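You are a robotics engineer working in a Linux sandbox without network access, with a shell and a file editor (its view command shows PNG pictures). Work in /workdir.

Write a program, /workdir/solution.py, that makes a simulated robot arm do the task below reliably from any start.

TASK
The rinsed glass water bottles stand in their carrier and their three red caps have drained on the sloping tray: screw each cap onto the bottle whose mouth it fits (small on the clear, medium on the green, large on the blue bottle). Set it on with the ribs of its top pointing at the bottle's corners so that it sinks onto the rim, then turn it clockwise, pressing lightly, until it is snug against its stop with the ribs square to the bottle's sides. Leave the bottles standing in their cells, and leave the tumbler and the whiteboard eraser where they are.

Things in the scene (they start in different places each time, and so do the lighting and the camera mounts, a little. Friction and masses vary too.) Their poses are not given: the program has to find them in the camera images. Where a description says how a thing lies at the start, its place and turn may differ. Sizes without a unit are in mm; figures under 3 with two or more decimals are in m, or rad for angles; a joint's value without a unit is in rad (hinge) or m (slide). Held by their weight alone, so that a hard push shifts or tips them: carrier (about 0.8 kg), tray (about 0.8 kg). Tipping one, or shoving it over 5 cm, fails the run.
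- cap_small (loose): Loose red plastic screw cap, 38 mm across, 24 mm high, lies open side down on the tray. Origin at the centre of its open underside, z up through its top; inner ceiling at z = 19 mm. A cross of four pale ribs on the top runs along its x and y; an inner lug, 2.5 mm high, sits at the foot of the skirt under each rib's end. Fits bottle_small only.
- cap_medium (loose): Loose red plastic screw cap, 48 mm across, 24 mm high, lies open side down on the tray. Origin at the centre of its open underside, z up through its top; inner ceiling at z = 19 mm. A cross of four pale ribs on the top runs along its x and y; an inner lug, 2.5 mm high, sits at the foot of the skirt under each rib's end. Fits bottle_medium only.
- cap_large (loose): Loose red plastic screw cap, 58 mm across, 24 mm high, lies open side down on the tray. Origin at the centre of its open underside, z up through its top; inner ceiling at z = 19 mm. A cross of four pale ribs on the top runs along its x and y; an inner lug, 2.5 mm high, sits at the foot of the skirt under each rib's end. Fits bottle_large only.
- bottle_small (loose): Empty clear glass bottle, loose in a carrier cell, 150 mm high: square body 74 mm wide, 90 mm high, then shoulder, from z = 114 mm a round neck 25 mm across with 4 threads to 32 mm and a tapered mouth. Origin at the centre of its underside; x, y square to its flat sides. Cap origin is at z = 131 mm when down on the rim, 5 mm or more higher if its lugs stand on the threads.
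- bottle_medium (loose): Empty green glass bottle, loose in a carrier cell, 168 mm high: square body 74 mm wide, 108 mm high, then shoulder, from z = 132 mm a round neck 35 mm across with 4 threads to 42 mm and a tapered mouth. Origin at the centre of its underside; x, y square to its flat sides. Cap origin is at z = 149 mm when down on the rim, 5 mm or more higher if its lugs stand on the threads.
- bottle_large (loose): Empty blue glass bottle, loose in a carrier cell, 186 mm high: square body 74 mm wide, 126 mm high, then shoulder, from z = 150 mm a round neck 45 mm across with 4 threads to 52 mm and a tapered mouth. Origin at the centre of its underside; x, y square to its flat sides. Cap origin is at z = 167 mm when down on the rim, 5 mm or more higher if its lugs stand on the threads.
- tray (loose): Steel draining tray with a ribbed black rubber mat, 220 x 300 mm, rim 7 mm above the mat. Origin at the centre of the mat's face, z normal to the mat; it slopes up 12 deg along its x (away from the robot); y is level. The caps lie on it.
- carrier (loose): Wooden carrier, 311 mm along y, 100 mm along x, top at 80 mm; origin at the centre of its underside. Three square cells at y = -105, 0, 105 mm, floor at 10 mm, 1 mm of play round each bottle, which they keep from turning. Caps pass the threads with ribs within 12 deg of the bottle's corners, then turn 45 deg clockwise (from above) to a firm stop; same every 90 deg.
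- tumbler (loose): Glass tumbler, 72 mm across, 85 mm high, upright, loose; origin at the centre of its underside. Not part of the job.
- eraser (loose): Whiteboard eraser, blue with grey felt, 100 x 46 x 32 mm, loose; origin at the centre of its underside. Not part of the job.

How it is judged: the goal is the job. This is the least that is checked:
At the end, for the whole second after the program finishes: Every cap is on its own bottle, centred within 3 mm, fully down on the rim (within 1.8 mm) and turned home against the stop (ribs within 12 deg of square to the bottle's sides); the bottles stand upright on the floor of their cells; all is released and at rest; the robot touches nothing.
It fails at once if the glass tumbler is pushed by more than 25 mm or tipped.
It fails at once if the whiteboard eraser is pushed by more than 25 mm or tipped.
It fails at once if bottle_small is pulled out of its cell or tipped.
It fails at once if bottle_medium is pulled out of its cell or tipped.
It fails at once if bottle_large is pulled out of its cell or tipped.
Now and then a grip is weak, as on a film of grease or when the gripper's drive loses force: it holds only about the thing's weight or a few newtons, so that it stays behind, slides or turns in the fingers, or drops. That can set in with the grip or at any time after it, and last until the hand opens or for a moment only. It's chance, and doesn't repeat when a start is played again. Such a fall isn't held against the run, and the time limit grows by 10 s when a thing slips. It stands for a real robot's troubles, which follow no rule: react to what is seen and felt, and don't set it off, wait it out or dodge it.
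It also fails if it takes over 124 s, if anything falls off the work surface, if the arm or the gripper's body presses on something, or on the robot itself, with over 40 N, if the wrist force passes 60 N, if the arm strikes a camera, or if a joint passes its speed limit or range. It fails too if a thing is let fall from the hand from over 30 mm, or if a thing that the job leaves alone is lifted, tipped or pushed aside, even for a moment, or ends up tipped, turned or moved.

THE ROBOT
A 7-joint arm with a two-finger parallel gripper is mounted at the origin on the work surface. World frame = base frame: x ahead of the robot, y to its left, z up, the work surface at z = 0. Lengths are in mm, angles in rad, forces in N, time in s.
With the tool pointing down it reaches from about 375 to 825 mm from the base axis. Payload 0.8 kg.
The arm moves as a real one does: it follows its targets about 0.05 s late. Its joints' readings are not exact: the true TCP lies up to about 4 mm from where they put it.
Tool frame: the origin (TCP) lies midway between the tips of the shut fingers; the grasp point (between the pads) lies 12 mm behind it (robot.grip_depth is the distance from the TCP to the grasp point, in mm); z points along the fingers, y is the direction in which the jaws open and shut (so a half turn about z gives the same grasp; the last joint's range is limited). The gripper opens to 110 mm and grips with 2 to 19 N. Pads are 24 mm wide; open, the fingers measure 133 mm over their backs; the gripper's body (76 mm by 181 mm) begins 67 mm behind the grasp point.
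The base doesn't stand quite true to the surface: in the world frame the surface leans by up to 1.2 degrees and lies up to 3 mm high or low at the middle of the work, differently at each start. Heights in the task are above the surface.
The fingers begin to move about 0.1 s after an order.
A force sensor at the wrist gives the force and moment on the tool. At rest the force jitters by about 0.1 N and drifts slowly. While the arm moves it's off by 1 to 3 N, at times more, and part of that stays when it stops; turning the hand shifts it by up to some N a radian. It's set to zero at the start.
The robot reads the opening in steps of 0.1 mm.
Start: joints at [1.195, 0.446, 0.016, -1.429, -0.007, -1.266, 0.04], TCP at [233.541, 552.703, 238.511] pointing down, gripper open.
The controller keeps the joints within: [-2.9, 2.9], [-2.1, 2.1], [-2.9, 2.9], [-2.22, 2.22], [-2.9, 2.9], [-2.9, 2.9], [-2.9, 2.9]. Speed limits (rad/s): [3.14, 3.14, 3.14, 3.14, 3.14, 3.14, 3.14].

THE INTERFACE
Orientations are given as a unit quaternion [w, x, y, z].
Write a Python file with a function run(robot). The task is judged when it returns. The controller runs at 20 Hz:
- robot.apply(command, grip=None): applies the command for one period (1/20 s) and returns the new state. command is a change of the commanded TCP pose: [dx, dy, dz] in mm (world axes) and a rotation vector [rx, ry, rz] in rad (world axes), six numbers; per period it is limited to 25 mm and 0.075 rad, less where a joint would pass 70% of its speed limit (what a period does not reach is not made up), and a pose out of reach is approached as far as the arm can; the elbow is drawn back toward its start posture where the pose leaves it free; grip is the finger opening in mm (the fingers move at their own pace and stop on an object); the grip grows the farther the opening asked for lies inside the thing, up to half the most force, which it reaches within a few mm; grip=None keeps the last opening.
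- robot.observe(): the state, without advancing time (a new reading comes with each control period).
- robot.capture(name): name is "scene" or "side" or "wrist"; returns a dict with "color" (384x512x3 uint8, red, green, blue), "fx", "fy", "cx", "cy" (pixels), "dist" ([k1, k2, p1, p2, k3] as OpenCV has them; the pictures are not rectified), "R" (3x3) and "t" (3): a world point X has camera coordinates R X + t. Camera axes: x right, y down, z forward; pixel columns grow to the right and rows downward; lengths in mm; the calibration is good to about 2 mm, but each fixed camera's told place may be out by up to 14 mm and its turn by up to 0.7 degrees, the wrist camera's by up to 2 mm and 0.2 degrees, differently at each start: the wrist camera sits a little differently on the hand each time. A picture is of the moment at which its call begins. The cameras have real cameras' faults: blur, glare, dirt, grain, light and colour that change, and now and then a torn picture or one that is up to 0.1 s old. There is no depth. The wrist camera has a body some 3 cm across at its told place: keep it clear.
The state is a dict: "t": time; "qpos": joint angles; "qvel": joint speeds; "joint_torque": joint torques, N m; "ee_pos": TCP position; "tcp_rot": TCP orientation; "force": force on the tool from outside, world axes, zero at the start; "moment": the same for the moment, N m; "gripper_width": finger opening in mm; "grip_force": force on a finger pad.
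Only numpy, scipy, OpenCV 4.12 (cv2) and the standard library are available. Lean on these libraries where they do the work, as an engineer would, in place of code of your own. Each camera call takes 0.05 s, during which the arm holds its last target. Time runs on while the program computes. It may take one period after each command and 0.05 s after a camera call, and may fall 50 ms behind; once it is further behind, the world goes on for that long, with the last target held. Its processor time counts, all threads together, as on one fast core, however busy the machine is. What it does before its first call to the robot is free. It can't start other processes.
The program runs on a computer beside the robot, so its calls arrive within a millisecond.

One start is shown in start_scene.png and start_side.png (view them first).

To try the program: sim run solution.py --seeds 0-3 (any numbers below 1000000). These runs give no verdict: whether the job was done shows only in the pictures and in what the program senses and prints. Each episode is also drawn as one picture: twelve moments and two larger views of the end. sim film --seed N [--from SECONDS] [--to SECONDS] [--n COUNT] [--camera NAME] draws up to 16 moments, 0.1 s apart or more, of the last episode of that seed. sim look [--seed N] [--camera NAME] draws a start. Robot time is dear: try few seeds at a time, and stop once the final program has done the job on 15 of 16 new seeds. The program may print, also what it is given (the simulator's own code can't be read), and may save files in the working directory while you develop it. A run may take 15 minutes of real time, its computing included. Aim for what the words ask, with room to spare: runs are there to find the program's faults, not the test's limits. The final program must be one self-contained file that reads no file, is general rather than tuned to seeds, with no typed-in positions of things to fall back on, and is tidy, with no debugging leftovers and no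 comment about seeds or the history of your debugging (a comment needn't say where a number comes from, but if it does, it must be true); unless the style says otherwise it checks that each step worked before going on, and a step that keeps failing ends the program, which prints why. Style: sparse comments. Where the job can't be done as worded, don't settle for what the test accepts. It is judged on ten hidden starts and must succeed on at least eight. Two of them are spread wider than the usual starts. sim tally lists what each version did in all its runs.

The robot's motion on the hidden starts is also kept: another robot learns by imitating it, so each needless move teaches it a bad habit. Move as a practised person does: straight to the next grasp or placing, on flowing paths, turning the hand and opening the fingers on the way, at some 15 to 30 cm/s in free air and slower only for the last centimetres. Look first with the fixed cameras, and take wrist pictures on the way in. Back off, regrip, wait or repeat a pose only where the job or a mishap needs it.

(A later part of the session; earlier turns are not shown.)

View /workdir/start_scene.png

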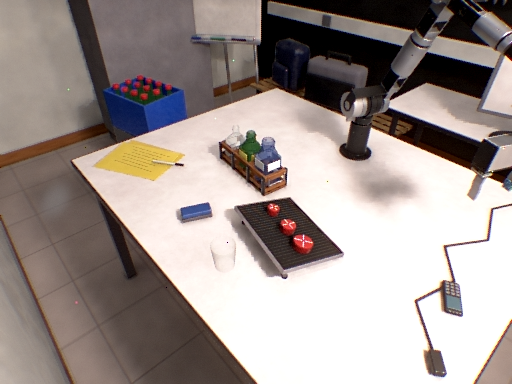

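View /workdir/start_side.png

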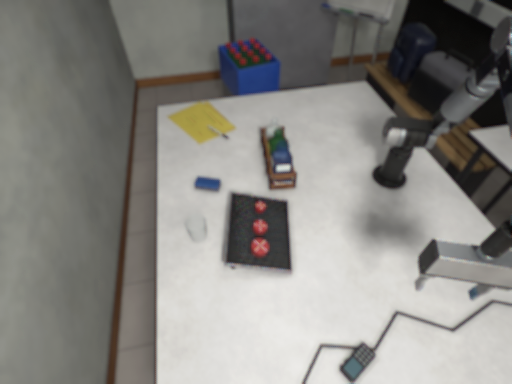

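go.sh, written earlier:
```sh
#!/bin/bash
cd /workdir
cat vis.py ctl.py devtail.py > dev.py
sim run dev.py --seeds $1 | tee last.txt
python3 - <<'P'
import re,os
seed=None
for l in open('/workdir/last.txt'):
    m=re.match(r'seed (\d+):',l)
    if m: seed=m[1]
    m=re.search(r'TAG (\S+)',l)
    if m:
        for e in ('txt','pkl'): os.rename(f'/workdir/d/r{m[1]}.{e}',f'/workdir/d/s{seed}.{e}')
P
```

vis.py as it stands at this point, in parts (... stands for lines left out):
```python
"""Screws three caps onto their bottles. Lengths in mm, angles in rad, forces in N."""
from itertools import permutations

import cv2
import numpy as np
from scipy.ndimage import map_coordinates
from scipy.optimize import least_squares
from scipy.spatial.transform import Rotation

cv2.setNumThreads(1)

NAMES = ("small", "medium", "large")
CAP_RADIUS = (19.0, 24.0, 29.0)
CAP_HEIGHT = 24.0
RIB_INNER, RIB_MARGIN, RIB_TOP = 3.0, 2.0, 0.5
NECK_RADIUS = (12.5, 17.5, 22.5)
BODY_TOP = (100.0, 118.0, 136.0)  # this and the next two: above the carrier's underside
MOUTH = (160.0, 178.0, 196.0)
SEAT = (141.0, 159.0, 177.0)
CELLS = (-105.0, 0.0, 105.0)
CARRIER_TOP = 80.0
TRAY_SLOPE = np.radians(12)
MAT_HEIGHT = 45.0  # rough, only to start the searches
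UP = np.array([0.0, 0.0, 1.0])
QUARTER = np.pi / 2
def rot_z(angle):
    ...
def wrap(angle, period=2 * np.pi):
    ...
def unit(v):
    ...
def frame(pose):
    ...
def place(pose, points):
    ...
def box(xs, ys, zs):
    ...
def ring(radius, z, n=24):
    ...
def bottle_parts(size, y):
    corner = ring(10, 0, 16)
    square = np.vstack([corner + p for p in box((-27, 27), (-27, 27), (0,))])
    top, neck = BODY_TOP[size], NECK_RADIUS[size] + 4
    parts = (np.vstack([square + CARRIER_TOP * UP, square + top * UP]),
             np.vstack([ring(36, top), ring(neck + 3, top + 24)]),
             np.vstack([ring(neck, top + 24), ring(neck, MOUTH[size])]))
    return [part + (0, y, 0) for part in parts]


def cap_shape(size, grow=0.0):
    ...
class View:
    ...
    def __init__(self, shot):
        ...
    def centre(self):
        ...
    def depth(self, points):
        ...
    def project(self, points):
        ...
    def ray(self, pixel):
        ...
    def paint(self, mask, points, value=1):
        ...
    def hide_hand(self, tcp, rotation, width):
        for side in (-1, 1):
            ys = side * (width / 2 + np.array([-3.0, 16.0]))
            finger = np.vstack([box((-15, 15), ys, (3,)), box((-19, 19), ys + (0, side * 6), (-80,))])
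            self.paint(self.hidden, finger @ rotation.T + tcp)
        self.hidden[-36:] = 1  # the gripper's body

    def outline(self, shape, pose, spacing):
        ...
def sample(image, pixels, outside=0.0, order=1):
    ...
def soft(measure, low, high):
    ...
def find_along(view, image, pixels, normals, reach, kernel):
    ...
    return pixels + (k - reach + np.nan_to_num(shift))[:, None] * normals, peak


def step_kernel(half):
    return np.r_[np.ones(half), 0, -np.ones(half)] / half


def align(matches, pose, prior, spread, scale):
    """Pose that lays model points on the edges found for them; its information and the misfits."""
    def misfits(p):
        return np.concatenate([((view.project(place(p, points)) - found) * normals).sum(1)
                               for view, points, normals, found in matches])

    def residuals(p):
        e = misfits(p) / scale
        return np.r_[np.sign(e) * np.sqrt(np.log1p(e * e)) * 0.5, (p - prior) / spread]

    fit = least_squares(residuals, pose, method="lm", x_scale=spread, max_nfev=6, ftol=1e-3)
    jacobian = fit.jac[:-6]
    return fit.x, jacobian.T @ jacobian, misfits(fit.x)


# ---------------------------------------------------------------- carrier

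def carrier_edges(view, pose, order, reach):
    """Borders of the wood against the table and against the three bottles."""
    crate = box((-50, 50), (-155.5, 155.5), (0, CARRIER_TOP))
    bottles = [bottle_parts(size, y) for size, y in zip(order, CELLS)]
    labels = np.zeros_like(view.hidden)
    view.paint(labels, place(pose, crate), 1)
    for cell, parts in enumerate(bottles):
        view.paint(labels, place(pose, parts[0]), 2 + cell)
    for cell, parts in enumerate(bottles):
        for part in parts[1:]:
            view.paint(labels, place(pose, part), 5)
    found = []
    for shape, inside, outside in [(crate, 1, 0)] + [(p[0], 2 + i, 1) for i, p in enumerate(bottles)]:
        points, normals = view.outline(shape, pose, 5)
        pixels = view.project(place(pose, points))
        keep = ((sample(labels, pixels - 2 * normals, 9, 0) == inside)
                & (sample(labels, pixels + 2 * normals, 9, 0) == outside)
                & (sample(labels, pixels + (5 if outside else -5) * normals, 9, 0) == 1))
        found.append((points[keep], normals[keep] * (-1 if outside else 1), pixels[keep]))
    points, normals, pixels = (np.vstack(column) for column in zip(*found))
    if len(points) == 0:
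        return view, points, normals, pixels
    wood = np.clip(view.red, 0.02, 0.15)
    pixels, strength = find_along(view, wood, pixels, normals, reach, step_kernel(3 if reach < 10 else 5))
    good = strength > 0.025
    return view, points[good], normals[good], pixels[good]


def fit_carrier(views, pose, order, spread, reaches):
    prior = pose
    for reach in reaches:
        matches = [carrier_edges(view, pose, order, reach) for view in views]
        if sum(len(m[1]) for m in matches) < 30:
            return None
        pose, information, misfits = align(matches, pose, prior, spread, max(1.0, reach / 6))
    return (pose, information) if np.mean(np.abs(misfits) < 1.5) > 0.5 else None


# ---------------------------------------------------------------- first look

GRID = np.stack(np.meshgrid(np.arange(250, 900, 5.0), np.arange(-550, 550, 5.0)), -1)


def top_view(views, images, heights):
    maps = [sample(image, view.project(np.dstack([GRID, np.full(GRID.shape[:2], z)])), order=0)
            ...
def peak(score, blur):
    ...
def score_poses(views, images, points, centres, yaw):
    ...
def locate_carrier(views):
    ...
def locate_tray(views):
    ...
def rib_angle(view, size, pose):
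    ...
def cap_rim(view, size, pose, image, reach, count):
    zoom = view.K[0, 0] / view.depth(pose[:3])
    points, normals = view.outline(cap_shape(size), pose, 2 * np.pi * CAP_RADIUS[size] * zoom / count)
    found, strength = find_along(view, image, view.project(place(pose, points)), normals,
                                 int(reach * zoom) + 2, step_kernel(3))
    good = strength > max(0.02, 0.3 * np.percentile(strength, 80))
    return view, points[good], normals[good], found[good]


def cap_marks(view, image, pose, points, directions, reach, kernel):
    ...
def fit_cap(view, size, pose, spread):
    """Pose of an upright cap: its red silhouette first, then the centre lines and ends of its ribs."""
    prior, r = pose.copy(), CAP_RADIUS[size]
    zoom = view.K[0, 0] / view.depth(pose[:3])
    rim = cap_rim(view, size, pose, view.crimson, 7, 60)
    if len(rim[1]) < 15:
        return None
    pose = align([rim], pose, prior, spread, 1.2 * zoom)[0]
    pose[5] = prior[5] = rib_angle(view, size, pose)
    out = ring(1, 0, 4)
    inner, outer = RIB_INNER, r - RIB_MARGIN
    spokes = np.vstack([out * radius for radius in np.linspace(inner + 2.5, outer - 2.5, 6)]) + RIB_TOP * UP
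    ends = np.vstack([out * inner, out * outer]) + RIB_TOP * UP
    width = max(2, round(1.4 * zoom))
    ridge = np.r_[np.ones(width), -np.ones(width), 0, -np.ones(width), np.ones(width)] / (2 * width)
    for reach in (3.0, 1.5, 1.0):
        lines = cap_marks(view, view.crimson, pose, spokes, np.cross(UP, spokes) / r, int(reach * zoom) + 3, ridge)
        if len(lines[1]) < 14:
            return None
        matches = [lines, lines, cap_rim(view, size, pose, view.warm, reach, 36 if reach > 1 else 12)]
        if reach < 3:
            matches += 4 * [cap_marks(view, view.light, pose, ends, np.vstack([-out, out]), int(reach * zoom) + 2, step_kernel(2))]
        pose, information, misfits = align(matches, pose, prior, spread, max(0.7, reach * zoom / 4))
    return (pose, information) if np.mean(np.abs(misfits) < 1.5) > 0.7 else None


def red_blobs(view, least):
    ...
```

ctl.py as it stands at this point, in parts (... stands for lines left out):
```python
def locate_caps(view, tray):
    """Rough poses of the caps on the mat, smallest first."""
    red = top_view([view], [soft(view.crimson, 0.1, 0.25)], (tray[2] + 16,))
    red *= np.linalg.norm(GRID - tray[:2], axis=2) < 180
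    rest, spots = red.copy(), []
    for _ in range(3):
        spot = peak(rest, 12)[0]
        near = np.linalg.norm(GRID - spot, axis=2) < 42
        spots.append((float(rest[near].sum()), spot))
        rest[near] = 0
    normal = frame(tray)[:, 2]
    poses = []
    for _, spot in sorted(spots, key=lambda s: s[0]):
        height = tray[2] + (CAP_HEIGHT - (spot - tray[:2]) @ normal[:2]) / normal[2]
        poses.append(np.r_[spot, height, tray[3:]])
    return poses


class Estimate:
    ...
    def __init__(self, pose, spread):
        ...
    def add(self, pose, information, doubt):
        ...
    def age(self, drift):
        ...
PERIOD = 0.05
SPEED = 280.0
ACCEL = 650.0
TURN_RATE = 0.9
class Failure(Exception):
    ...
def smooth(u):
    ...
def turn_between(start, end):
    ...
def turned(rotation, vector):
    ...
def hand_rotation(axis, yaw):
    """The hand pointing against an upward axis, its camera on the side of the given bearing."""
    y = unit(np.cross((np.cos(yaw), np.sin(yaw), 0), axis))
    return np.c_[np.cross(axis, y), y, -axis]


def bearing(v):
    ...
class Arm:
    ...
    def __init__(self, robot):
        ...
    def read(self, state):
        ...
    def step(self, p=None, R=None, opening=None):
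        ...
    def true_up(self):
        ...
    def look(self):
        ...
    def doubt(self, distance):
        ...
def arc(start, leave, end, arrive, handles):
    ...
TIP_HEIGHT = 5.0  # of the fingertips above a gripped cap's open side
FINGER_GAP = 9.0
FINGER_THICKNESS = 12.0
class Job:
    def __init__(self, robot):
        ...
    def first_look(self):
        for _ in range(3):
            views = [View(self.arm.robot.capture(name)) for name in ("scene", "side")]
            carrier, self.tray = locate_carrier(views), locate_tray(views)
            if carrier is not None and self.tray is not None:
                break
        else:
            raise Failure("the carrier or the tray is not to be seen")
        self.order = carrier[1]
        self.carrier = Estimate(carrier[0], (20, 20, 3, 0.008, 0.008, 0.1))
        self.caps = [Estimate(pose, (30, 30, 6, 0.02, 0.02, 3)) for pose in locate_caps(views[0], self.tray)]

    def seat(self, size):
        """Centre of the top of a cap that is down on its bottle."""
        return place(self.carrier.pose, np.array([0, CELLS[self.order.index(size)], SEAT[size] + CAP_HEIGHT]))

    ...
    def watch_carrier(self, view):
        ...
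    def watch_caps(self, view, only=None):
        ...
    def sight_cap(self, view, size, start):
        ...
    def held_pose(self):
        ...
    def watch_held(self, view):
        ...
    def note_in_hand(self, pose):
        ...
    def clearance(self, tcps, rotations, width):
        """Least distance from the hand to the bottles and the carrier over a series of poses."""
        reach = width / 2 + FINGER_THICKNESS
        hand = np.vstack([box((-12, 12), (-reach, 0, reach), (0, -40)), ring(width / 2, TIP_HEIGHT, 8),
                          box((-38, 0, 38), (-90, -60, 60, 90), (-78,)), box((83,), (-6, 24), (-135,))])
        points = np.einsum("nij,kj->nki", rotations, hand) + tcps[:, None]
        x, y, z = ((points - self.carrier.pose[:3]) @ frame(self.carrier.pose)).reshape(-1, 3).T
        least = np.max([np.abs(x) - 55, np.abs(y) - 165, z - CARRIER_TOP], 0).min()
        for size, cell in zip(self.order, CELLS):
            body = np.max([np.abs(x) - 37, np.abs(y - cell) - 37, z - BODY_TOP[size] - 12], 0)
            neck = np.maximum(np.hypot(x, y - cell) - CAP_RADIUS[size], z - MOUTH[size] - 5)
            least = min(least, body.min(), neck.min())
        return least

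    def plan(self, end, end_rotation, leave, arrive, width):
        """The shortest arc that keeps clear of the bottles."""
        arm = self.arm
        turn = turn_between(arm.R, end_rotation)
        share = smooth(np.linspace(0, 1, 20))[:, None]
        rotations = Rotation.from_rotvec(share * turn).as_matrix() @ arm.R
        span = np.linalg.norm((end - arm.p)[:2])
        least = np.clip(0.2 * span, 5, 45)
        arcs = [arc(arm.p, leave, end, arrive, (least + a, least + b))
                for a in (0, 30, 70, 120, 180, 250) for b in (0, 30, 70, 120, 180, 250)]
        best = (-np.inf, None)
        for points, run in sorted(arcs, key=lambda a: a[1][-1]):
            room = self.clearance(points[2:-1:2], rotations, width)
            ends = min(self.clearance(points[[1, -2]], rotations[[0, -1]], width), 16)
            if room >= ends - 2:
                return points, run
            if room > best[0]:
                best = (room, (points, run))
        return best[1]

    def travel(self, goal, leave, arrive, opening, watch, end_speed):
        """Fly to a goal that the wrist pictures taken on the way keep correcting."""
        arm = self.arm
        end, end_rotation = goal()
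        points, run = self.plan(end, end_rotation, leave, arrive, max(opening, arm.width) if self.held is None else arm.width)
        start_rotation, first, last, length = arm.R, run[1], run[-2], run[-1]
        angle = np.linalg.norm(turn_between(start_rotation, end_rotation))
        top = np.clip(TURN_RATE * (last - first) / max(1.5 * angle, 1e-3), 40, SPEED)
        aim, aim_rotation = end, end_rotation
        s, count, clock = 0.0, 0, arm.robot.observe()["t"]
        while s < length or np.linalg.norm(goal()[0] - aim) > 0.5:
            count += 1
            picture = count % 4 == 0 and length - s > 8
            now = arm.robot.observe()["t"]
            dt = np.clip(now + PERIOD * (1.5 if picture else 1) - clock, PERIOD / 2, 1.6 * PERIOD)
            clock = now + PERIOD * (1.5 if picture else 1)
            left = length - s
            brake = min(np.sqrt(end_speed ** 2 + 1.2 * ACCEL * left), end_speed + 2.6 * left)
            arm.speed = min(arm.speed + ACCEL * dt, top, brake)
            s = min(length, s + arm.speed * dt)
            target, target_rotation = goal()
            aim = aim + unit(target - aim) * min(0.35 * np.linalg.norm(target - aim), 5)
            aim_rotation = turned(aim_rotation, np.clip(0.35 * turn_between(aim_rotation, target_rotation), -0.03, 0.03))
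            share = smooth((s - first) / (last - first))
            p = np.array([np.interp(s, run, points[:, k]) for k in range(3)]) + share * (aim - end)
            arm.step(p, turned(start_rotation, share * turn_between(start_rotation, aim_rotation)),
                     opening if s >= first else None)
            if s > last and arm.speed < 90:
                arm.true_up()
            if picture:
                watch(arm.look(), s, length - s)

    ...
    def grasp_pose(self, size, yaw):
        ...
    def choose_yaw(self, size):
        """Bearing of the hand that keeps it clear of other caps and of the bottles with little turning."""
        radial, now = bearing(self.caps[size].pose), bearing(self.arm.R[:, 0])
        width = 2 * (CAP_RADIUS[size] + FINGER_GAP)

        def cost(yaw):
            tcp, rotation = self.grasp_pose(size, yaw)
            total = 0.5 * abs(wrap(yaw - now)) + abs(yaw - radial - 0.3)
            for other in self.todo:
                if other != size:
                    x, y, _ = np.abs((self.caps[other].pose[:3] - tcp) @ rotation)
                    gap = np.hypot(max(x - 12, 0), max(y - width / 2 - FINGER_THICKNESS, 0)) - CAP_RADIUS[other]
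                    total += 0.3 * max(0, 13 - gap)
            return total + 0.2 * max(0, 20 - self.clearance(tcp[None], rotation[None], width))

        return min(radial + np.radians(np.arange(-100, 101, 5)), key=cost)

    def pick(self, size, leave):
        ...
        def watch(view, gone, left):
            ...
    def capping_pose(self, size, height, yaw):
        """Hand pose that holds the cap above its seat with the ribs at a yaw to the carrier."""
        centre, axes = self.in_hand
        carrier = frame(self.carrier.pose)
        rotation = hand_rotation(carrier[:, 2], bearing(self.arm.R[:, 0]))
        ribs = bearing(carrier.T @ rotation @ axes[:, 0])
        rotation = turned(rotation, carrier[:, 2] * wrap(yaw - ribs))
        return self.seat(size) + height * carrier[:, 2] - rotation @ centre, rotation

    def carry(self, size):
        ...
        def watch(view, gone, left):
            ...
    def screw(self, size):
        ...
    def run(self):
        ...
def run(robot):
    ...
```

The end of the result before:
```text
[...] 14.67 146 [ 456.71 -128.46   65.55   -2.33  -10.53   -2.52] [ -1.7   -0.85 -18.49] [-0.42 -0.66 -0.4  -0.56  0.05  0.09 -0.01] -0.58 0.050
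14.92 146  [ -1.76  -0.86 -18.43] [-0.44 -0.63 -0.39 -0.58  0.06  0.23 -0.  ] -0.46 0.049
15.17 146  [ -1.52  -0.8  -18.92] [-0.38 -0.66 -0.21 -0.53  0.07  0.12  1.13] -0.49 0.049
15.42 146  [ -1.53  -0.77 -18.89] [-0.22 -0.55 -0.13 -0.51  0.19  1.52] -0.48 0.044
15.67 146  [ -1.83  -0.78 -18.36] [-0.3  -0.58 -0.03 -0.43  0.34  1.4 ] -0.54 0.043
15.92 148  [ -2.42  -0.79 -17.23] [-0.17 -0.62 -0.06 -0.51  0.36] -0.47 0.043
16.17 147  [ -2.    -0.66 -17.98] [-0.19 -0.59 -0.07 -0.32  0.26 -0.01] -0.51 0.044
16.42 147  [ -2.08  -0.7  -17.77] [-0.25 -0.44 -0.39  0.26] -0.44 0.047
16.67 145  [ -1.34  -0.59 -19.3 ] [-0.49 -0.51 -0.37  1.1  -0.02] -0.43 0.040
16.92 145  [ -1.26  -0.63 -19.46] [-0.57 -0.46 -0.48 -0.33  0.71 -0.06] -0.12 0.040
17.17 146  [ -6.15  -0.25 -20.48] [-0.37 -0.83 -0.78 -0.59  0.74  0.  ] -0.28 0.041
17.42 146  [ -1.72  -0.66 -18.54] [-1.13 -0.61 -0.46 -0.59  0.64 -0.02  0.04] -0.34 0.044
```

```bash
cd /workdir; cat > t5.py <<'E'
import pickle,time
from vis import *
np.set_printoptions(precision=2,suppress=True,linewidth=170)
def rotm(s): return Rotation.from_quat(s['tcp_rot'],scalar_first=True).as_matrix()
D=lambda p:np.r_[p[:3],np.degrees(p[3:])]
for k in range(1,7):
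    o=pickle.load(open(f'd/f{k}.pkl','rb'))
    vs=[View(o['scene'][0]),View(o['side'][0])]
    pose,order=locate_carrier(vs)
    ws=[(w,w['s']) for w in o['w']]
    if k==1: ws+=[(c,s) for n,s,c in pickle.load(open('d/s1.pkl','rb'))[1] if n=='wrist' and s['t']<12]
    M=[];T=np.array([s['t'] for s,_,_ in o['log']]);P=np.array([s['ee_pos'] for s,_,_ in o['log']])
    for w,s in ws:
        v=View(w);v.hide_hand(s['ee_pos'],rotm(s),s['gripper_width'])
        if s['grip_force']>1: v.paint(v.hidden,(cap_shape(0,3)*(1,1,-1)+(0,0,-19))@rotm(s).T+s['ee_pos'])
        r=fit_carrier([v],pose,order,np.array([20,20,4,.012,.012,.1]),(30,10,4))
        if r and np.linalg.eigvalsh(r[1][:2,:2])[0]>1: M.append(carrier_edges(v,r[0],order,4)+(s,));p0=r[0]
    def res(x):
        out=[]
        for i,(v,pt,n,f,s) in enumerate(M):
            crate=(abs(pt[:,0])>49)|(abs(pt[:,1])>155)
            low=crate&(pt[:,2]<40);top=crate&~low
            zoom=v.K[0,0]/v.depth(place(x[:6],pt))
            e=((v.project(place(x[:6],pt))-f)*n).sum(1)+zoom*(top*x[6]+low*x[7]+(~crate&(pt[:,2]<90))*x[8]+(~crate&(pt[:,2]>=90))*x[9])
            e+=n[:,0]*x[10]*(i>=0)*0
            out.append(e)
        return np.concatenate(out+[x[6:]*.01])
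    f=least_squares(res,np.r_[p0,0,0,0,0,0],loss='cauchy',x_scale=[1,1,1,.01,.01,.01,1,1,1,1,1])
    print(k,len(M),D(f.x[:6]),f.x[6:10],np.median(abs(f.fun)))
E
python3 t5.py; sim film --seed 1 --from 9 --to 22 --n 4 --camera scene
```

View /workdir/pics/film_9_1.png

```text
1 31 [421.36 299.49   4.31   0.62   0.64  10.43] [-2.05 -3.23 -1.09  0.27] 1.2006712115838347
2 4 [ 489.67 -109.9    31.38  -24.23    3.4    -8.96] [-0.47  0.   -3.01 -3.35] 0.33896412637284334
3 13 [595.12 157.84   1.1    0.24  -0.82   1.76] [-2.38 -4.   -1.38 -0.21] 0.8494778842142363
4 13 [ 529.37 -102.41    2.22   -0.65    1.15   -9.57] [-1.45 -1.77 -0.97 -0.34] 0.6287548256097092
5 13 [563.13 253.05   3.37   1.94   0.34  -5.18] [-1.91 -3.08 -1.05 -0.23] 1.0180842789079974
6 7 [ 483.58 -230.35    5.32    1.      0.77   -2.92] [-2.07 -2.99 -0.96 -0.05] 0.6928545846040389
picture: /workdir/pics/part_0_1.png
```

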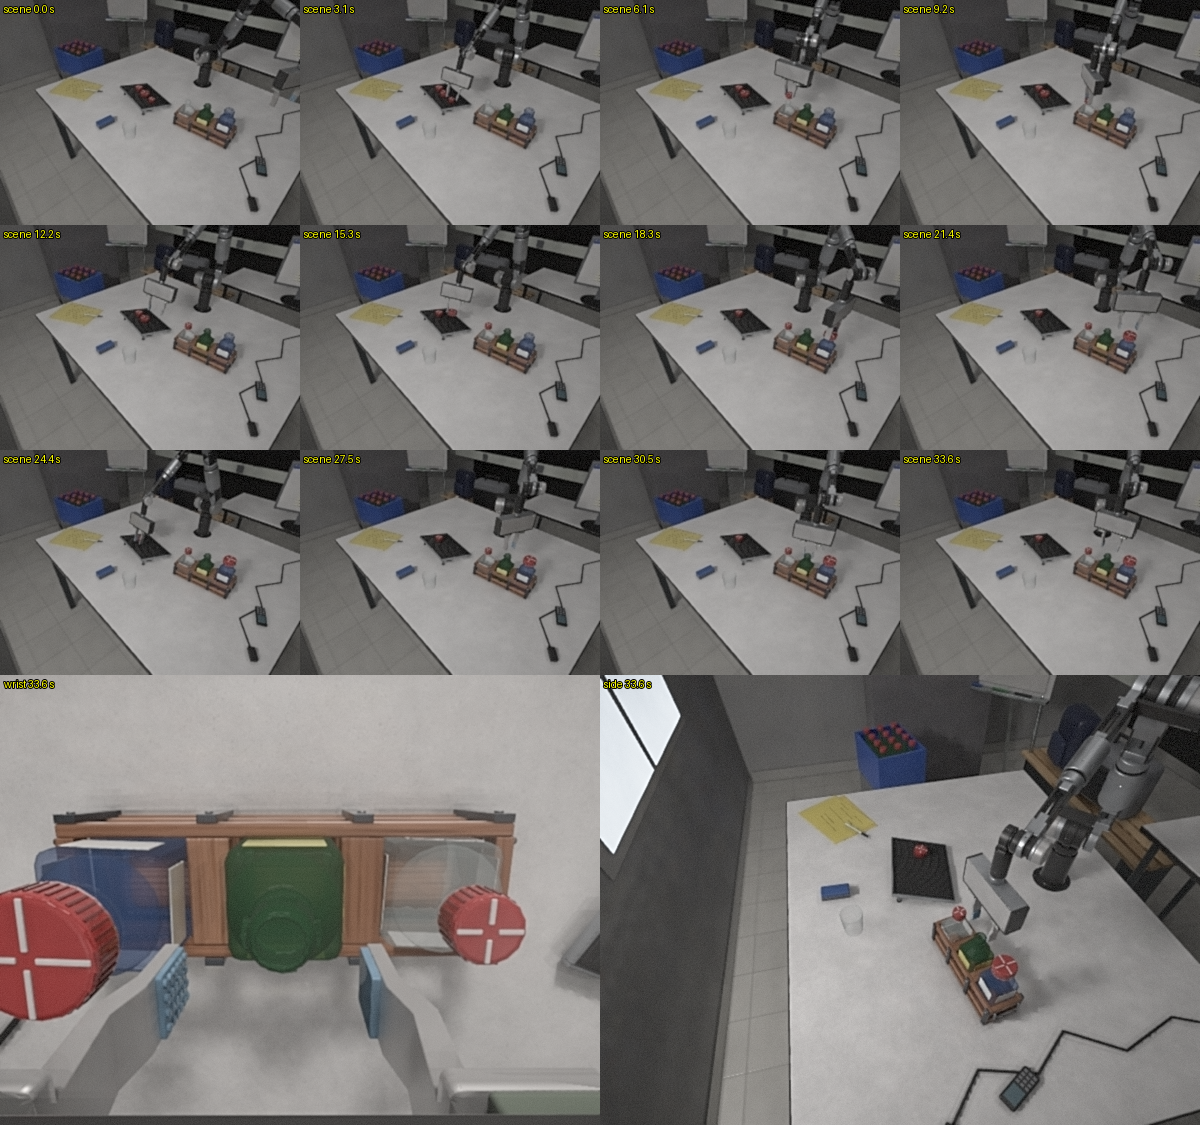

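```bash
cd /workdir; python3 - <<'E'
s=open('vis.py').read()
a=s.index('def align(');b=s.index('# ---------------------------------------------------------------- carrier')
s=s[:a]+'''def align(view, matches, pose, prior, spread, scale):
    """Robust Gauss-Newton fit of model points to the edges found for them.

    Returns the pose, its information matrix and the share of edges that agree with it.
    """
    points, normals, found = (np.vstack(column) for column in zip(*matches))
    for _ in range(6):
        world = place(pose, points)
        pixels = view.project(world)
        misfit = ((pixels - found) * normals).sum(1)
        slope = normals @ (view.K @ view.R)[:2] - (normals * pixels).sum(1)[:, None] * view.R[2]
        slope /= view.depth(world)[:, None]
        lever = np.cross(world - pose[:3], slope)
        jacobian = np.c_[slope, lever[:, :2], lever @ frame(pose)[:, 2]]
        weighted = jacobian.T * 0.25 / (scale ** 2 + misfit ** 2)
        information = weighted @ jacobian
        pose = pose - np.linalg.solve(information + np.diag(spread ** -2.0),
                                      weighted @ misfit + (pose - prior) / spread ** 2)
    return pose, information, np.mean(np.abs(misfit) < 1.5)


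'''+s[b:]
s=s.replace("from scipy.optimize import least_squares\n","")
s=s.replace("np.vstack([square + CARRIER_TOP * UP, square + top * UP])","np.vstack([square * 38 / 37 + CARRIER_TOP * UP, square + top * UP])")
s=s.replace("    crate = box((-50, 50), (-155.5, 155.5), (0, CARRIER_TOP))\n","    crate = np.vstack([box((-48, 48), (-153.5, 153.5), (CARRIER_TOP,)), box((-47, 47), (-152.5, 152.5), (0,))])\n")
s=s.replace("        return view, points, normals, pixels\n","        return points, normals, pixels\n").replace("return view, points[good]","return points[good]")
a=s.index('def fit_carrier(');b=s.index('# ---------------------------------------------------------------- first look')
s=s[:a]+'''def fit_carrier(view, pose, order, spread, reaches):
    prior = pose
    for reach in reaches:
        edges = carrier_edges(view, pose, order, reach)
        if len(edges[0]) < 30:
            return None
        pose, information, agreement = align(view, [edges], pose, prior, spread, max(1.0, reach / 6))
    return (pose, information) if agreement > 0.5 else None


'''+s[b:]
s=s.replace("len(rim[1])","len(rim[0])").replace("len(lines[1])","len(lines[0])").replace("align([rim]","align(view, [rim]")
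s=s.replace("pose, information, misfits = align(matches, pose, prior, spread, max(0.7","pose, information, agreement = align(view, matches, pose, prior, spread, max(0.7")
s=s.replace("if np.mean(np.abs(misfits) < 1.5) > 0.7 else","if agreement > 0.65 else")
s=s.replace("RIB_INNER, RIB_MARGIN, RIB_TOP = 3.0, 2.0, 0.5","RIB_INNER, RIB_MARGIN, RIB_TOP = 2.5, 2.0, 0.5")
s=s.replace("box((-15, 15), ys, (3,)), box((-19, 19), ys + (0, side * 6), (-80,))])\n            self.paint(self.hidden, finger @ rotation.T + tcp)",
 "box((-13, 13), ys, (2,)), box((-17, 17), ys + (side * 2, side * 8), (-80,))])\n            self.paint(self.hidden, finger @ rotation.T + tcp)")
s=s.replace("np.array([-3.0, 16.0])","np.array([-1.0, 13.0])").replace("self.hidden[-36:] = 1","self.hidden[-64:] = 1")
open('vis.py','w').write(s)
E
cat > ctl.py <<'E'


def locate_caps(views, tray):
    """Rough poses of the caps on the mat, smallest first."""
    on_tray = np.linalg.norm(GRID - tray[:2], axis=2) < 180
    maps = [on_tray * top_view([v], [soft(v.crimson, 0.12, 0.25)], (tray[2] + CAP_HEIGHT / 2,)) for v in views]
    middles = [np.tensordot(m, GRID, 2) / (m.sum() + 1e-6) for m in maps]
    shift = (middles[1] - middles[0]) / 2
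    if np.linalg.norm(shift) > 35:
        shift *= 0
    red, spots = maps[0], []
    for _ in range(3):
        spot = peak(red, 12)[0]
        near = np.linalg.norm(GRID - spot, axis=2) < 42
        spots.append((float(red[near].sum()), spot + shift))
        red[near] = 0
    normal = frame(tray)[:, 2]
    return [np.r_[spot, tray[2] + (CAP_HEIGHT - (spot - tray[:2]) @ normal[:2]) / normal[2], tray[3:]]
            for _, spot in sorted(spots, key=lambda s: s[0])]


class Estimate:
    """A pose fused from several sightings; those that are doubtful or disagree count for less."""

    def __init__(self, pose, spread):
        self.prior, self.spread = pose.copy(), np.array(spread, float)
        self.pose, self.sights = pose.copy(), []
        self.confirmed = False

    def add(self, pose, information, doubt):
        self.sights = self.sights[-19:] + [[pose, information, doubt]]
        sights = [(p, np.linalg.solve(np.eye(6) + i @ d, i)) for p, i, d in self.sights]
        weights = np.ones(len(sights))
        for _ in range(5):
            total, pull = np.diag(self.spread ** -2.0), np.zeros(6)
            for w, (p, i) in zip(weights, sights):
                total += w * i
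                pull += w * i @ (p - self.prior)
            self.pose = self.prior + np.linalg.solve(total, pull)
            weights = [1 / (1 + (p - self.pose) @ i @ (p - self.pose) / 6) for p, i in sights]

    def age(self, drift):
        for sight in self.sights:
            sight[2] = sight[2] + np.diag([drift ** 2] * 3 + [0] * 3)


# ---------------------------------------------------------------- arm

PERIOD = 0.05
SPEED = 280.0
ACCEL = 600.0
TURN_RATE = 1.15


class Failure(Exception):
    """The job cannot go on."""


class Mishap(Exception):
    """A step went wrong in a way that another try may mend."""


def smooth(u):
    u = np.clip(u, 0, 1)
    return u * u * (3 - 2 * u)


def limited(v, most):
    return v * min(1, most / max(np.linalg.norm(v), 1e-9))


def turn_between(start, end):
    return Rotation.from_matrix(end @ start.T).as_rotvec()


def turned(rotation, vector):
    return Rotation.from_rotvec(vector).as_matrix() @ rotation


def bearing(v):
    return np.arctan2(v[1], v[0])


def hand_rotation(axis, yaw):
    """The hand pointing against an upward axis, its camera on the side of the given bearing."""
    y = unit(np.cross((np.cos(yaw), np.sin(yaw), 0), axis))
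    return np.c_[np.cross(axis, y), y, -axis]


def pose_of(centre, axes):
    lean = unit(np.cross(UP, axes[:, 2])) * np.arccos(np.clip(axes[2, 2], -1, 1))
    return np.r_[centre, lean[:2], bearing(turned(axes, -lean)[:, 0])]


class Arm:
    """The robot, with its commanded pose p, R kept track of."""

    def __init__(self, robot):
        self.robot = robot
        self.read(robot.observe())
        self.p, self.R = self.tcp, self.rotation
        self.sent = (self.p, self.R)
        self.opening, self.velocity = self.width, np.zeros(3)

    def read(self, state):
        self.time, self.width, self.grip_force = state["t"], state["gripper_width"], state["grip_force"]
        self.tcp = np.array(state["ee_pos"], float)
        self.rotation = Rotation.from_quat(state["tcp_rot"], scalar_first=True).as_matrix()
        self.wrench = np.r_[state["force"], state["moment"]]
        self.last_joint = state["qpos"][-1]

    def step(self, p=None, R=None, opening=None):
        self.p = self.p if p is None else p
        self.R = self.R if R is None else R
        self.opening = self.opening if opening is None else float(opening)
        shift = limited(self.p - self.sent[0], 24)
        turn = limited(turn_between(self.sent[1], self.R), 0.072)
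        self.sent = (self.sent[0] + shift, turned(self.sent[1], turn))
        before, then = self.tcp, self.time
        self.read(self.robot.apply(np.r_[shift, turn], self.opening))
        self.velocity = (self.tcp - before) / max(self.time - then, PERIOD)

    def make_up(self):
        """When slow and in free air, make up for motion that the controller has cut short."""
        lag = self.p - self.tcp - 0.07 * self.velocity
        twist = turn_between(self.rotation, self.R)
        self.sent = (self.sent[0] - 0.3 * (lag - limited(lag, 3)),
                     turned(self.sent[1], -0.3 * (twist - limited(twist, 0.02))))

    def look(self):
        self.read(self.robot.observe())
        view = View(self.robot.capture("wrist"))
        view.hide_hand(self.tcp, self.rotation, self.width)
        return view

    def doubt(self, distance):
        """Covariance of the place a wrist picture was taken from: blur and delay grow with speed."""
        slip = 0.02 * self.velocity
        doubt = np.diag([1.0, 1.0, 4.0, 0, 0, 0]) * (distance / 300) ** 2
        doubt[:3, :3] += np.outer(slip, slip) + 0.1 * (slip @ slip) * np.eye(3)
        doubt[3:, 3:] = np.eye(3) * (0.005 ** 2 + 1e-5 * (slip @ slip))
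        return doubt

    def glide(self, end, end_rotation=None, opening=None, speed=100):
        """A short straight move from rest to rest."""
        start, start_rotation = self.p, self.R
        turn = np.zeros(3) if end_rotation is None else turn_between(start_rotation, end_rotation)
        seconds = 1.5 * max(np.linalg.norm(end - start) / speed, np.linalg.norm(turn) / TURN_RATE, 0.15)
        for share in smooth(np.linspace(0, 1, int(seconds / PERIOD) + 2)[1:]):
            self.step(start + share * (end - start), turned(start_rotation, share * turn), opening)

    def halt(self):
        velocity = self.velocity
        while np.linalg.norm(velocity) > 1:
            velocity = velocity - limited(velocity, 2 * ACCEL * PERIOD)
            self.step(self.p + velocity * PERIOD)


def arc(start, leave, end, arrive, handles):
    """Straight out, a Bezier curve, straight in: its points and the distance run to each."""
    a, d = start + leave, end + arrive
    b, c = a + unit(leave) * handles[0], d + unit(arrive) * handles[1]
    u = np.linspace(0, 1, 41)[:, None]
    curve = (1 - u) ** 3 * a + 3 * u * (1 - u) ** 2 * b + 3 * u * u * (1 - u) * c + u ** 3 * d
    points = np.vstack([start, curve, end])
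    return points, np.r_[0, np.cumsum(np.linalg.norm(np.diff(points, axis=0), axis=1) + 1e-6)]


# ---------------------------------------------------------------- the job

GRIP_DEPTH = 19.0  # of the fingertips below a gripped cap's top
FINGER_GAP = 9.0
FINGER_THICKNESS = 12.0
SQUEEZE = 12.0
HOVER = 28.0  # height above the seat from which a cap is felt down
PRESS = 3.5
SNUG = 0.15  # N m
TRIES = 5


class Job:
    def __init__(self, robot):
        self.arm = Arm(robot)
        self.todo = [0, 1, 2]
        self.held = self.in_hand = self.unchecked = None
        self.leave = np.zeros(3)
        for _ in range(3):
            views = self.fixed_views()
            carrier, self.tray = locate_carrier(views), locate_tray(views)
            if carrier is not None and self.tray is not None:
                break
        else:
            raise Failure("the carrier or the tray is not to be seen")
        self.order = carrier[1]
        self.carrier = Estimate(carrier[0], (20, 20, 4, 0.008, 0.008, 0.1))
        self.caps = [Estimate(pose, (30, 30, 6, 0.02, 0.02, 3)) for pose in locate_caps(views, self.tray)]
        log("start", self.order, D(carrier[0]), D(self.tray), *[c.pose[:3] for c in self.caps])

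    def fixed_views(self):
        shots = [self.arm.robot.capture(name) for name in ("scene", "side")]
        return [View(shot) for shot in shots]

    def seat_in_carrier(self, size):
        return np.array([0, CELLS[self.order.index(size)], SEAT[size] + CAP_HEIGHT])

    def seat(self, size):
        """Centre of the top of a cap that is down on its bottle."""
        return place(self.carrier.pose, self.seat_in_carrier(size))

    def off_square(self, pose):
        """How far ribs at this pose must turn clockwise to be square, from -12 to 78 degrees."""
        return (pose[5] - self.carrier.pose[5] + 0.21) % QUARTER - 0.21

    def on_bottle(self, size, pose):
        offset = pose[:3] - self.seat(size)
        return np.linalg.norm(offset[:2]) < 8 and abs(offset[2]) < 14 and np.linalg.norm(pose[3:5]) < 0.2

    def held_pose(self):
        centre, axes = self.in_hand
        return pose_of(self.arm.tcp + self.arm.rotation @ centre, self.arm.rotation @ axes)

    def note_in_hand(self, pose):
        self.in_hand = (self.arm.rotation.T @ (pose[:3] - self.arm.tcp), self.arm.rotation.T @ frame(pose))

    # ------------------------------------------------------------ watching

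    def near(self, pose, distance):
        return np.linalg.norm(self.arm.tcp[:2] - pose[:2]) < distance

    def watch_carrier(self, view):
        for size in range(3):
            if size not in self.todo:
                view.paint(view.hidden, cap_shape(size, 4) + self.seat(size))
        if self.held is not None:
            view.paint(view.hidden, place(self.held_pose(), cap_shape(self.held, 3)))
        carrier = self.carrier
        reaches = (12, 4) if len(carrier.sights) > 2 else (32, 12, 4)
        fit = fit_carrier(view, carrier.pose, self.order, carrier.spread, reaches)
        if fit and np.linalg.eigvalsh(fit[1][:2, :2])[0] > 0.3:
            carrier.add(*fit, self.arm.doubt(np.linalg.norm(view.centre - fit[0][:3])))
            carrier.confirmed = True
        log("carrier", D(carrier.pose), fit and D(fit[0]), self.held is not None and (self.seat(self.held), fit and place(fit[0], self.seat_in_carrier(self.held))))

    def spot_caps(self, view):
        """Rough places and sizes of the caps that show whole on the mat."""
        normal = frame(self.tray)[:, 2]
        for hull in red_blobs(view, 300):
            if sample(view.hidden, hull[:, 0] + 3 * np.sign(hull[:, 0] - hull.mean((0, 1))), 1, 0).mean() > 0.1:
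                continue
            middle, sides, _ = cv2.minAreaRect(hull)
            ray = view.ray(middle)
            centre = view.centre + ray * ((self.tray[:3] - view.centre) @ normal + CAP_HEIGHT / 2) / (ray @ normal)
            radius = (min(sides) / 2 - 1.5) * view.depth(centre) / view.K[0, 0]
            top = centre + normal * CAP_HEIGHT / 2
            costs = {s: ((CAP_RADIUS[s] - radius) / 1.5) ** 2
                     + min(np.linalg.norm(self.caps[s].pose[:3] - top) / 25, 2) ** 2 for s in self.todo}
            size = min(costs, key=costs.get)
            cap = self.caps[size]
            log("spot", size, top, float(radius), float(costs[size]))
            if costs[size] > 6 or cap.confirmed or np.linalg.norm(top - self.tray[:3]) > 190:
                continue
            if not any(c.sights for c in self.caps) and np.linalg.norm(top - cap.pose[:3]) < 50:
                shift = top - cap.pose[:3]
                for other in self.caps:
                    other.pose[:2] += shift[:2]
            cap.add(np.r_[top, cap.pose[3:]], np.diag([0.05, 0.05, 0, 0, 0, 0]), self.arm.doubt(300))

    def sight_cap(self, view, size):
        cap = self.caps[size]
        fit = fit_cap(view, size, cap.pose.copy(), np.r_[15, 15, 10, cap.spread[3:5], 1])
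        log("sight", size, fit and D(fit[0]), D(cap.pose))
        if fit and abs(fit[0][2] - cap.pose[2]) < 18:
            fit[0][5] = cap.pose[5] + wrap(fit[0][5] - cap.pose[5], QUARTER)
            cap.add(*fit, self.arm.doubt(view.depth(fit[0][:3])))
            cap.confirmed = True

    def watch_held(self, view):
        """Follow the cap in the fingers; says whether it has moved in them."""
        known = self.held_pose()
        fit = fit_cap(view, self.held, known.copy(), np.array([3, 3, 0.5, 0.02, 0.02, 1]))
        if fit:
            shift = np.linalg.norm(view.project(fit[0][:3]) - view.project(known[:3]))
            twist = wrap(fit[0][5] - known[5], QUARTER)
            log("held", float(shift), np.degrees(twist), self.arm.grip_force)
            if shift < 3 and abs(twist) < 0.04:
                return False
        fit = self.refit_held(view, known)
        log("MOVED", fit is not None and (D(fit), D(known)))
        if fit is None:
            raise Mishap("the cap cannot be made out in the fingers")
        self.note_in_hand(fit)
        return True

    def refit_held(self, view, known):
        centre, axes = self.arm.tcp - self.arm.rotation[:, 2] * GRIP_DEPTH / 2, frame(known)
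        for picture in range(2):
            view = self.arm.look() if picture else view
            for tip in (0, 0.35, -0.35, 0.7, -0.7):
                turn = turned(np.eye(3), tip * self.arm.rotation[:, 1])
                start = pose_of(centre + turn @ (known[:3] - centre), turn @ axes)
                fit = fit_cap(view, self.held, start, np.array([6, 6, 6, 0.2, 0.2, 1]))
                if fit:
                    return np.r_[fit[0][:5], known[5] + wrap(fit[0][5] - known[5], QUARTER)]
        return None

    def check_grip(self):
        if self.held is not None and self.arm.width < 2 * CAP_RADIUS[self.held] - SQUEEZE / 2:
            self.caps[self.held].pose = self.held_pose()
            self.held = None
            self.arm.halt()
            raise Mishap("the cap slipped out of the fingers")

    # ------------------------------------------------------------ moving

    def clearance(self, tcps, rotations, width):
        """Distance from the hand to the bottles and the carrier at each of a series of poses."""
        reach = width / 2 + FINGER_THICKNESS
        hand = [box((-12, 12), (-reach, 0, reach), (0, -40)), box((-38, 0, 38), (-90, -45, 0, 45, 90), (-78,)),
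                box((83,), (-6, 24), (-135,))]
        if self.held is not None:
            hand.append(cap_shape(self.held)[48::6] @ self.in_hand[1].T + self.in_hand[0])
        points = np.einsum("nij,kj->nki", rotations, np.vstack(hand)) + tcps[:, None]
        x, y, z = np.moveaxis((points - self.carrier.pose[:3]) @ frame(self.carrier.pose), 2, 0)
        slack = 0 if self.carrier.confirmed else 15
        x = np.abs(x) - slack
        gaps = [np.max([x - 55, np.abs(y) - 165 - slack, z - CARRIER_TOP], 0)]
        for size, cell in zip(self.order, CELLS):
            gaps.append(np.max([x - 37, np.abs(y - cell) - 37 - slack, z - BODY_TOP[size] - 12], 0))
            gaps.append(np.maximum(np.hypot(x + slack, y - cell) - CAP_RADIUS[size] - slack, z - MOUTH[size] - 5))
        return np.min(gaps, (0, 2))

    def plan(self, end, end_rotation, arrive, width):
        """The shortest arc that keeps clear of the bottles."""
        arm = self.arm
        turn = turn_between(arm.R, end_rotation)
        least = np.clip(0.2 * np.linalg.norm((end - arm.p)[:2]), 3, 45)
        leave = self.leave if self.leave.any() else 0.01 * UP
        arcs = [arc(arm.p, leave, end, arrive, (least * self.leave.any() + a, least + b))
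                for a in (0, 40, 90, 160, 250) for b in (0, 40, 90, 160, 250)]
        best = (-np.inf, None)
        for points, run in sorted(arcs, key=lambda a: a[1][-1]):
            along = run[1:-1:2] - run[1]
            rotations = Rotation.from_rotvec(smooth(along / along[-1])[:, None] * turn).as_matrix() @ arm.R
            room = self.clearance(points[1:-1:2], rotations, width)
            needed = np.minimum(np.minimum(room[0] + 0.2 * along, room[-1] + 0.2 * (along[-1] - along)), 22)
            best = max(best, ((room - needed).min(), (points, run)), key=lambda b: b[0])
            if best[0] > -1:
                break
        return best[1]

    def travel(self, goal, arrive, opening, watch, ready=lambda: True, end_speed=25):
        """Fly to a goal that the wrist pictures taken on the way keep correcting.

        watch(gone, left) gives a function for the next picture, or None if none is wanted.
        The last, straight part is entered only once ready() holds.
        """
        arm = self.arm
        end, end_rotation = aim, aim_rotation = goal()
        points, run = self.plan(end, end_rotation, arrive, arm.width if self.held is not None else max(opening, arm.width))
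        start_rotation, first, last, length = arm.R, run[1], run[-2], run[-1]
        angle = np.linalg.norm(turn_between(start_rotation, end_rotation))
        top = np.clip(TURN_RATE * (last - first) / max(1.5 * angle, 1e-3), 10, SPEED)
        s, speed, since, waited, clock = 0.0, 0.0, 2, 0, arm.robot.observe()["t"]
        self.leave = np.zeros(3)
        while s < length:
            target, target_rotation = goal()
            cleared = s > last or (ready() and np.linalg.norm(target - aim) < 8)
            since += 1
            use = watch(s, length - s) if since >= (4 if speed > 150 else 3) else None
            due = arm.robot.observe()["t"] + PERIOD * (1.5 if use else 1)
            dt, clock = np.clip(due - clock, PERIOD / 2, 1.6 * PERIOD), due
            brake = min(np.sqrt(end_speed ** 2 + 1.2 * ACCEL * (length - s)), end_speed + 2.8 * (length - s))
            if not cleared:
                brake = min(brake, np.sqrt(2 * ACCEL * (last - s)))
                waited += last - s < 1
                if waited > 12:
                    raise Mishap("the goal did not show in the wrist pictures")
            speed = min(speed + ACCEL * dt * (0.7 if s < first else 1), brake,
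                        np.sqrt(top ** 2 + 2 * ACCEL * max(first - s, s - last, 0)), SPEED)
            s = min(length if cleared else last, s + speed * dt)
            aim = aim + limited(0.4 * (target - aim), 5)
            aim_rotation = turned(aim_rotation, limited(0.4 * turn_between(aim_rotation, target_rotation), 0.03))
            share = smooth((s - first) / (last - first))
            p = np.array([np.interp(s, run, points[:, k]) for k in range(3)]) + share * (aim - end)
            arm.step(p, turned(start_rotation, share * turn_between(start_rotation, aim_rotation)),
                     opening if s >= first else None)
            self.check_grip()
            if s > last and speed < 80:
                arm.make_up()
            if use:
                use(arm.look())
                since = 0

    # ------------------------------------------------------------ picking

    def grasp_pose(self, size, yaw):
        pose = self.caps[size].pose
        axis = frame(pose)[:, 2]
        return pose[:3] - axis * GRIP_DEPTH, hand_rotation(axis, yaw)

    def choose_yaw(self, size, now):
        """Bearing of the hand that keeps it clear of other caps and of the bottles with little turning."""
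        width = 2 * (CAP_RADIUS[size] + FINGER_GAP)
        yaws = bearing(self.caps[size].pose) + np.radians(np.arange(-100, 101, 5))
        tcps, rotations = (np.array(column) for column in zip(*(self.grasp_pose(size, yaw) for yaw in yaws)))
        cost = 0.8 * np.abs(yaws - now) + np.abs(yaws - self.carrier.pose[5] - QUARTER / 4)
        cost += 0.2 * np.maximum(0, 20 - self.clearance(tcps, rotations, width))
        for other in self.todo:
            if other != size:
                x, y, _ = np.abs((self.caps[other].pose[:3] - tcps[0]) @ rotations).T
                gap = np.hypot(np.maximum(x - 12, 0), np.maximum(y - width / 2 - FINGER_THICKNESS, 0))
                cost += 0.3 * np.maximum(0, CAP_RADIUS[other] + 12 - gap)
        return yaws[cost.argmin()]

    def pick(self, size):
        cap = self.caps[size]
        yaw = self.choose_yaw(size, bearing(self.arm.R[:, 0]))
        cap.age(2)

        def on_cap(view):
            nonlocal yaw
            if not cap.confirmed or self.arm.tcp[2] > cap.pose[2] + 80:
                self.spot_caps(view)
                yaw = self.choose_yaw(size, yaw)
            if cap.sights or self.near(cap.pose, 60):
                self.sight_cap(view, size)

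        def watch(gone, left):
            if self.near(cap.pose, 220) and left > 10:
                return on_cap
            if len(self.carrier.sights) < 4 and self.near(self.carrier.pose, 180):
                return self.watch_carrier
            return None

        self.travel(lambda: self.grasp_pose(size, yaw), 40 * frame(cap.pose)[:, 2],
                    2 * (CAP_RADIUS[size] + FINGER_GAP), watch, lambda: cap.confirmed)
        self.grip(size)

    def grip(self, size):
        arm, cap, diameter = self.arm, self.caps[size], 2 * CAP_RADIUS[size]
        for _ in range(14):
            before = arm.width
            arm.step(opening=diameter - SQUEEZE)
            if arm.grip_force > 8 and abs(arm.width - before) < 0.5:
                break
        log("grip", size, arm.width, arm.grip_force)
        self.leave = -30 * arm.R[:, 2]
        if abs(arm.width - diameter) > 3 or arm.grip_force < 5:
            self.release(size)
            raise Mishap("the fingers got no good hold of the cap")
        self.held = size
        seen = pose_of(cap.pose[:3], hand_rotation(-arm.rotation[:, 2], 0) * (1, -1, -1))
        seen[5] = cap.pose[5]
        fit = fit_cap(arm.look(), size, seen.copy(), np.array([4, 4, 1.5, 0.004, 0.004, 1]))
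        self.note_in_hand(fit[0] if fit else seen)
        log("inhand", fit is not None, self.in_hand[0])

    def release(self, size):
        arm, opening = self.arm, 2 * (CAP_RADIUS[size] + FINGER_GAP)
        for _ in range(12):
            arm.step(opening=opening)
            if arm.width > opening - FINGER_GAP - 2:
                break
        self.held = None
        self.leave = -28 * arm.R[:, 2]

    # ------------------------------------------------------------ capping

    def capping_pose(self, size, height, yaw):
        """Hand pose that holds the cap above its seat with the ribs at a yaw to the carrier."""
        centre, axes = self.in_hand
        carrier = frame(self.carrier.pose)
        rotation = carrier @ rot_z(yaw) @ axes.T
        return self.seat(size) + height * carrier[:, 2] - rotation @ centre, rotation

    def carry(self, size):
        hand, carrier_yaw = bearing(self.arm.R[:, 0]), self.carrier.pose[5]
        yaw = self.held_pose()[5] - carrier_yaw + (carrier_yaw + QUARTER / 4 - hand) / 2
        yaw += wrap(QUARTER / 2 - yaw, QUARTER)
        self.carrier.age(1.5)
        self.carrier.confirmed = False
        looks = 0

        def on_both(view):
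            nonlocal looks
            looks += 1
            self.watch_held(view)
            if self.near(self.carrier.pose, 220):
                self.watch_carrier(view)

        def watch(gone, left):
            lifted = gone > 12 and not looks
            return on_both if lifted or (left < 220 and self.near(self.carrier.pose, 220)) else None

        self.travel(lambda: self.capping_pose(size, HOVER, yaw), 22 * UP, self.arm.opening, watch,
                    lambda: self.carrier.confirmed, 30)

    def yield_to(self, force, sink):
        """A step that gives way to side forces and sinks by at most so much toward a light press."""
        side = 0.15 * (force[:2] - limited(force[:2], 0.8))
        gain = 0.05 if force[2] > 1.5 else 1.0
        return np.r_[limited(side, 0.5), -np.clip(gain * (PRESS - force[2]), -0.4, sink)]

    def height(self, size):
        return self.held_pose()[2] - self.seat(size)[2]

    def press_on(self, size):
        """Feel the cap down until it bears; returns the sensor's reading in free air."""
        arm, zero, bearing_steps = self.arm, self.arm.wrench, 0
        for count in range(90):
            if count < 3:
                zero = zero + (arm.wrench - zero) / (count + 1)
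            force, height = (arm.wrench - zero)[:3], self.height(size)
            bearing_steps = bearing_steps + 1 if force[2] > 0.7 * PRESS and abs(arm.velocity[2]) < 4 else 0
            if bearing_steps >= 2 or height < -9:
                break
            arm.step(arm.p + self.yield_to(force, np.interp(height, (5, 14), (0.55, 1.5))))
            self.check_grip()
            log("down", self.held_pose()[:3] - self.seat(size), (arm.wrench - zero) * (1, 1, 1, 1e3, 1e3, 1e3), arm.grip_force)
        log("bears", size, self.held_pose()[:3] - self.seat(size))
        return zero

    def turn_home(self, size, zero):
        """Turn clockwise under a light press; says whether the stop was felt."""
        arm, left, rate = self.arm, self.off_square(self.held_pose()), 0.0
        axis = frame(self.carrier.pose)[:, 2]
        while left > -0.22:
            wrench = arm.wrench - zero
            if wrench[5] > SNUG * (1 if left < 0.12 else 2):
                log("stop", size, np.degrees(left), self.held_pose()[:3] - self.seat(size), wrench)
                return left < 0.12
            rate = min(rate + 0.012, np.interp(left, (0.03, 0.2), (0.011, 0.045)))
            left -= rate
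            rotation = turned(arm.R, -rate * axis)
            arm.step(arm.p + (arm.R - rotation) @ self.in_hand[0] + self.yield_to(wrench[:3], 0.2), rotation)
            self.check_grip()
            log("turn", np.degrees(left), self.held_pose()[:3] - self.seat(size), (arm.wrench - zero) * (1, 1, 1, 1e3, 1e3, 1e3), arm.grip_force)
        return False

    def screw(self, size):
        zero = self.press_on(size)
        if self.height(size) > 12:
            raise Mishap("the cap caught on the bottle's mouth")
        snug = self.turn_home(size, zero)
        self.watch_held(self.arm.look())
        pose = self.held_pose()
        log("home", size, snug, np.degrees(self.off_square(pose)), pose[:3] - self.seat(size))
        self.release(size)
        if not (snug and self.off_square(pose) < 0.1):
            raise Mishap("the cap did not come to its stop")
        self.todo.remove(size)

    def run(self):
        arm = self.arm
        while self.todo:
            size = min(self.todo, key=lambda s: np.linalg.norm(self.caps[s].pose[:2] - arm.p[:2]))
            try:
                self.pick(size)
                self.carry(size)
                self.screw(size)
            except Mishap as mishap:
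                for _ in range(10): arm.step()
                self.fixed_views(); arm.look()
                raise Failure(mishap)
        arm.glide(arm.p + 45 * UP, speed=150)


def run(robot):
    try:
        Job(robot).run()
    except Failure as failure:
        print("Stopped:", failure)
E
./go.sh 1-4; for s in 1 2 3 4; do echo == $s; grep -v -E ' (down|turn) ' d/s$s.txt | cut -c1-220| grep -E 'start|grip|inhand|bears|stop|home|MOVED'; done
```

```text
seed 1: ran (23.51 s, 0.06 s of it while the program computed)
  peaks (forces smoothed over 0.04 s; joint_speed as a share of its limit): {'wrist_N': 8.18, 'joint_speed': 0.68}
  printed:
    Stopped: the goal did not show in the wrist pictures
    TAG 16669_39769
seed 2: ran (7.51 s, 0.06 s of it while the program computed)
  peaks (forces smoothed over 0.04 s; joint_speed as a share of its limit): {'wrist_N': 3.64, 'joint_speed': 0.21}
  printed:
    Stopped: the goal did not show in the wrist pictures
    TAG 16668_41826
seed 3: ran (28.05 s)
  peaks (forces smoothed over 0.04 s; joint_speed as a share of its limit): {'wrist_N': 9.31, 'joint_speed': 0.57}
  printed:
    TAG 16667_42652
seed 4: ran (6.22 s, 0.07 s of it while the program computed)
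  peaks (forces smoothed over 0.04 s; joint_speed as a share of its limit): {'wrist_N': 5.22, 'joint_speed': 0.4}
  printed:
    Stopped: the cap cannot be made out in the fingers
    TAG 16666_37926
seed 1 drawn, picture: /workdir/pics/film_13_1.png
seed 2 drawn, picture: /workdir/pics/film_13_2.png
seed 3 drawn, picture: /workdir/pics/film_13_3.png
seed 4 drawn, picture: /workdir/pics/film_13_4.png
4 run
== 1
0.16 start (0, 1, 2) [428. 293.   0.   0.   0.   8.] [ 475.  -109.    45.    -2.5  -11.7  -12. ] [491.6 -32.1  69.6] [ 466.6 -177.1   70.8] [ 476.6 -107.1   69.8]
4.11 grip 0 37.40 9.50
4.16 inhand True [  0.1  -0.7 -18.9]
5.96 MOVED (array([438.7, 194.5, 198.4,   0.6,  -0.3, -35.2]), array([442. , 195.3, 205.2,   0. ,  -0.4, -34.9]))
7.61 bears 0 [ 0.1 -0.1 -0.5]
9.26 stop 0 -6.09 [ 0.2  1.  -0.4] [-0.   0.6  3.2  0.1 -0.   0.2]
9.31 home 0 True -5.54 [ 0.2  1.  -0.4]
12.36 grip 2 57.53 9.50
12.41 inhand True [ -1.8  -1.1 -16.2]
15.21 MOVED (array([402.3, 407.8, 244.4,   0.6,  -0.4, -35.3]), array([404.2, 407.9, 248.3,   0.4,  -0. , -35.5]))
16.56 bears 2 [-0.4  0.4  3.7]
17.96 stop 2 -3.16 [1.1 0.2 3.1] [ 1.7  0.2  0.1 -0.1 -0.4  0.2]
18.01 home 2 True -2.50 [1.1 0.2 3.1]
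== 2
0.16 start (1, 0, 2) [502.6 -73.    0.    0.    0.   -8. ] [551.  332.   45.    3.1 -11.6  15. ] [565.1 262.1  68.6] [545.1 342.1  68.9] [520.1 422.1  68.1]
2.61 grip 2 57.53 9.50
2.66 inhand True [ -0.8   0.6 -17.1]
== 3
0.10 start (0, 2, 1) [588. 158.   0.   0.   0.   0.] [ 437.  -158.    45.    -3.7  -11.4  -18. ] [ 438.5 -155.5   69.7] [453.5 -85.5  68.1] [ 413.5 -235.5   69.9]
3.80 grip 1 47.41 9.50
3.85 inhand True [ -0.1   0.4 -17. ]
7.65 bears 1 [1.  0.6 4.1]
9.10 stop 1 -3.52 [-1.  -1.1  4.3] [ 0.3 -0.8  3.1 -0.2  0.1  0.2]
9.15 home 1 True -2.89 [-1.  -1.1  4.3]
12.55 grip 0 37.40 9.50
12.60 inhand True [  0.8   0.6 -17.8]
14.40 MOVED (array([596. ,  53.5, 216.9,   0.3,   2.8,  46.6]), array([593.9,  50.4, 222.4,   0.4,  -0.4,  47.1]))
15.65 bears 0 [-1.2  0.3  8.7]
17.35 stop 0 -6.64 [0.  0.2 8.8] [-0.3 -1.   2.6 -0.1  0.1  0.2]
17.40 home 0 True -6.10 [0.  0.2 8.8]
20.70 grip 2 57.53 9.50
20.75 inhand True [  1.2   0.3 -17. ]
24.55 bears 2 [-0.9 -0.8  5. ]
26.05 stop 2 -4.14 [-0.4 -1.1  4.9] [-1.6 -1.8  1.2 -0.2  0.2  0.2]
26.10 home 2 True -3.47 [-0.4 -1.1  4.9]
== 4
0.17 start (2, 0, 1) [528.4 -89.    0.    0.    0.   -8. ] [420.  299.   45.    2.2 -11.8  10.5] [432.2 313.9  72.7] [422.2 393.9  73.7] [442.2 218.9  71.1]
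2.48 grip 1 47.41 9.50
2.52 inhand True [  0.4   0.6 -17.6]
4.28 MOVED False
```

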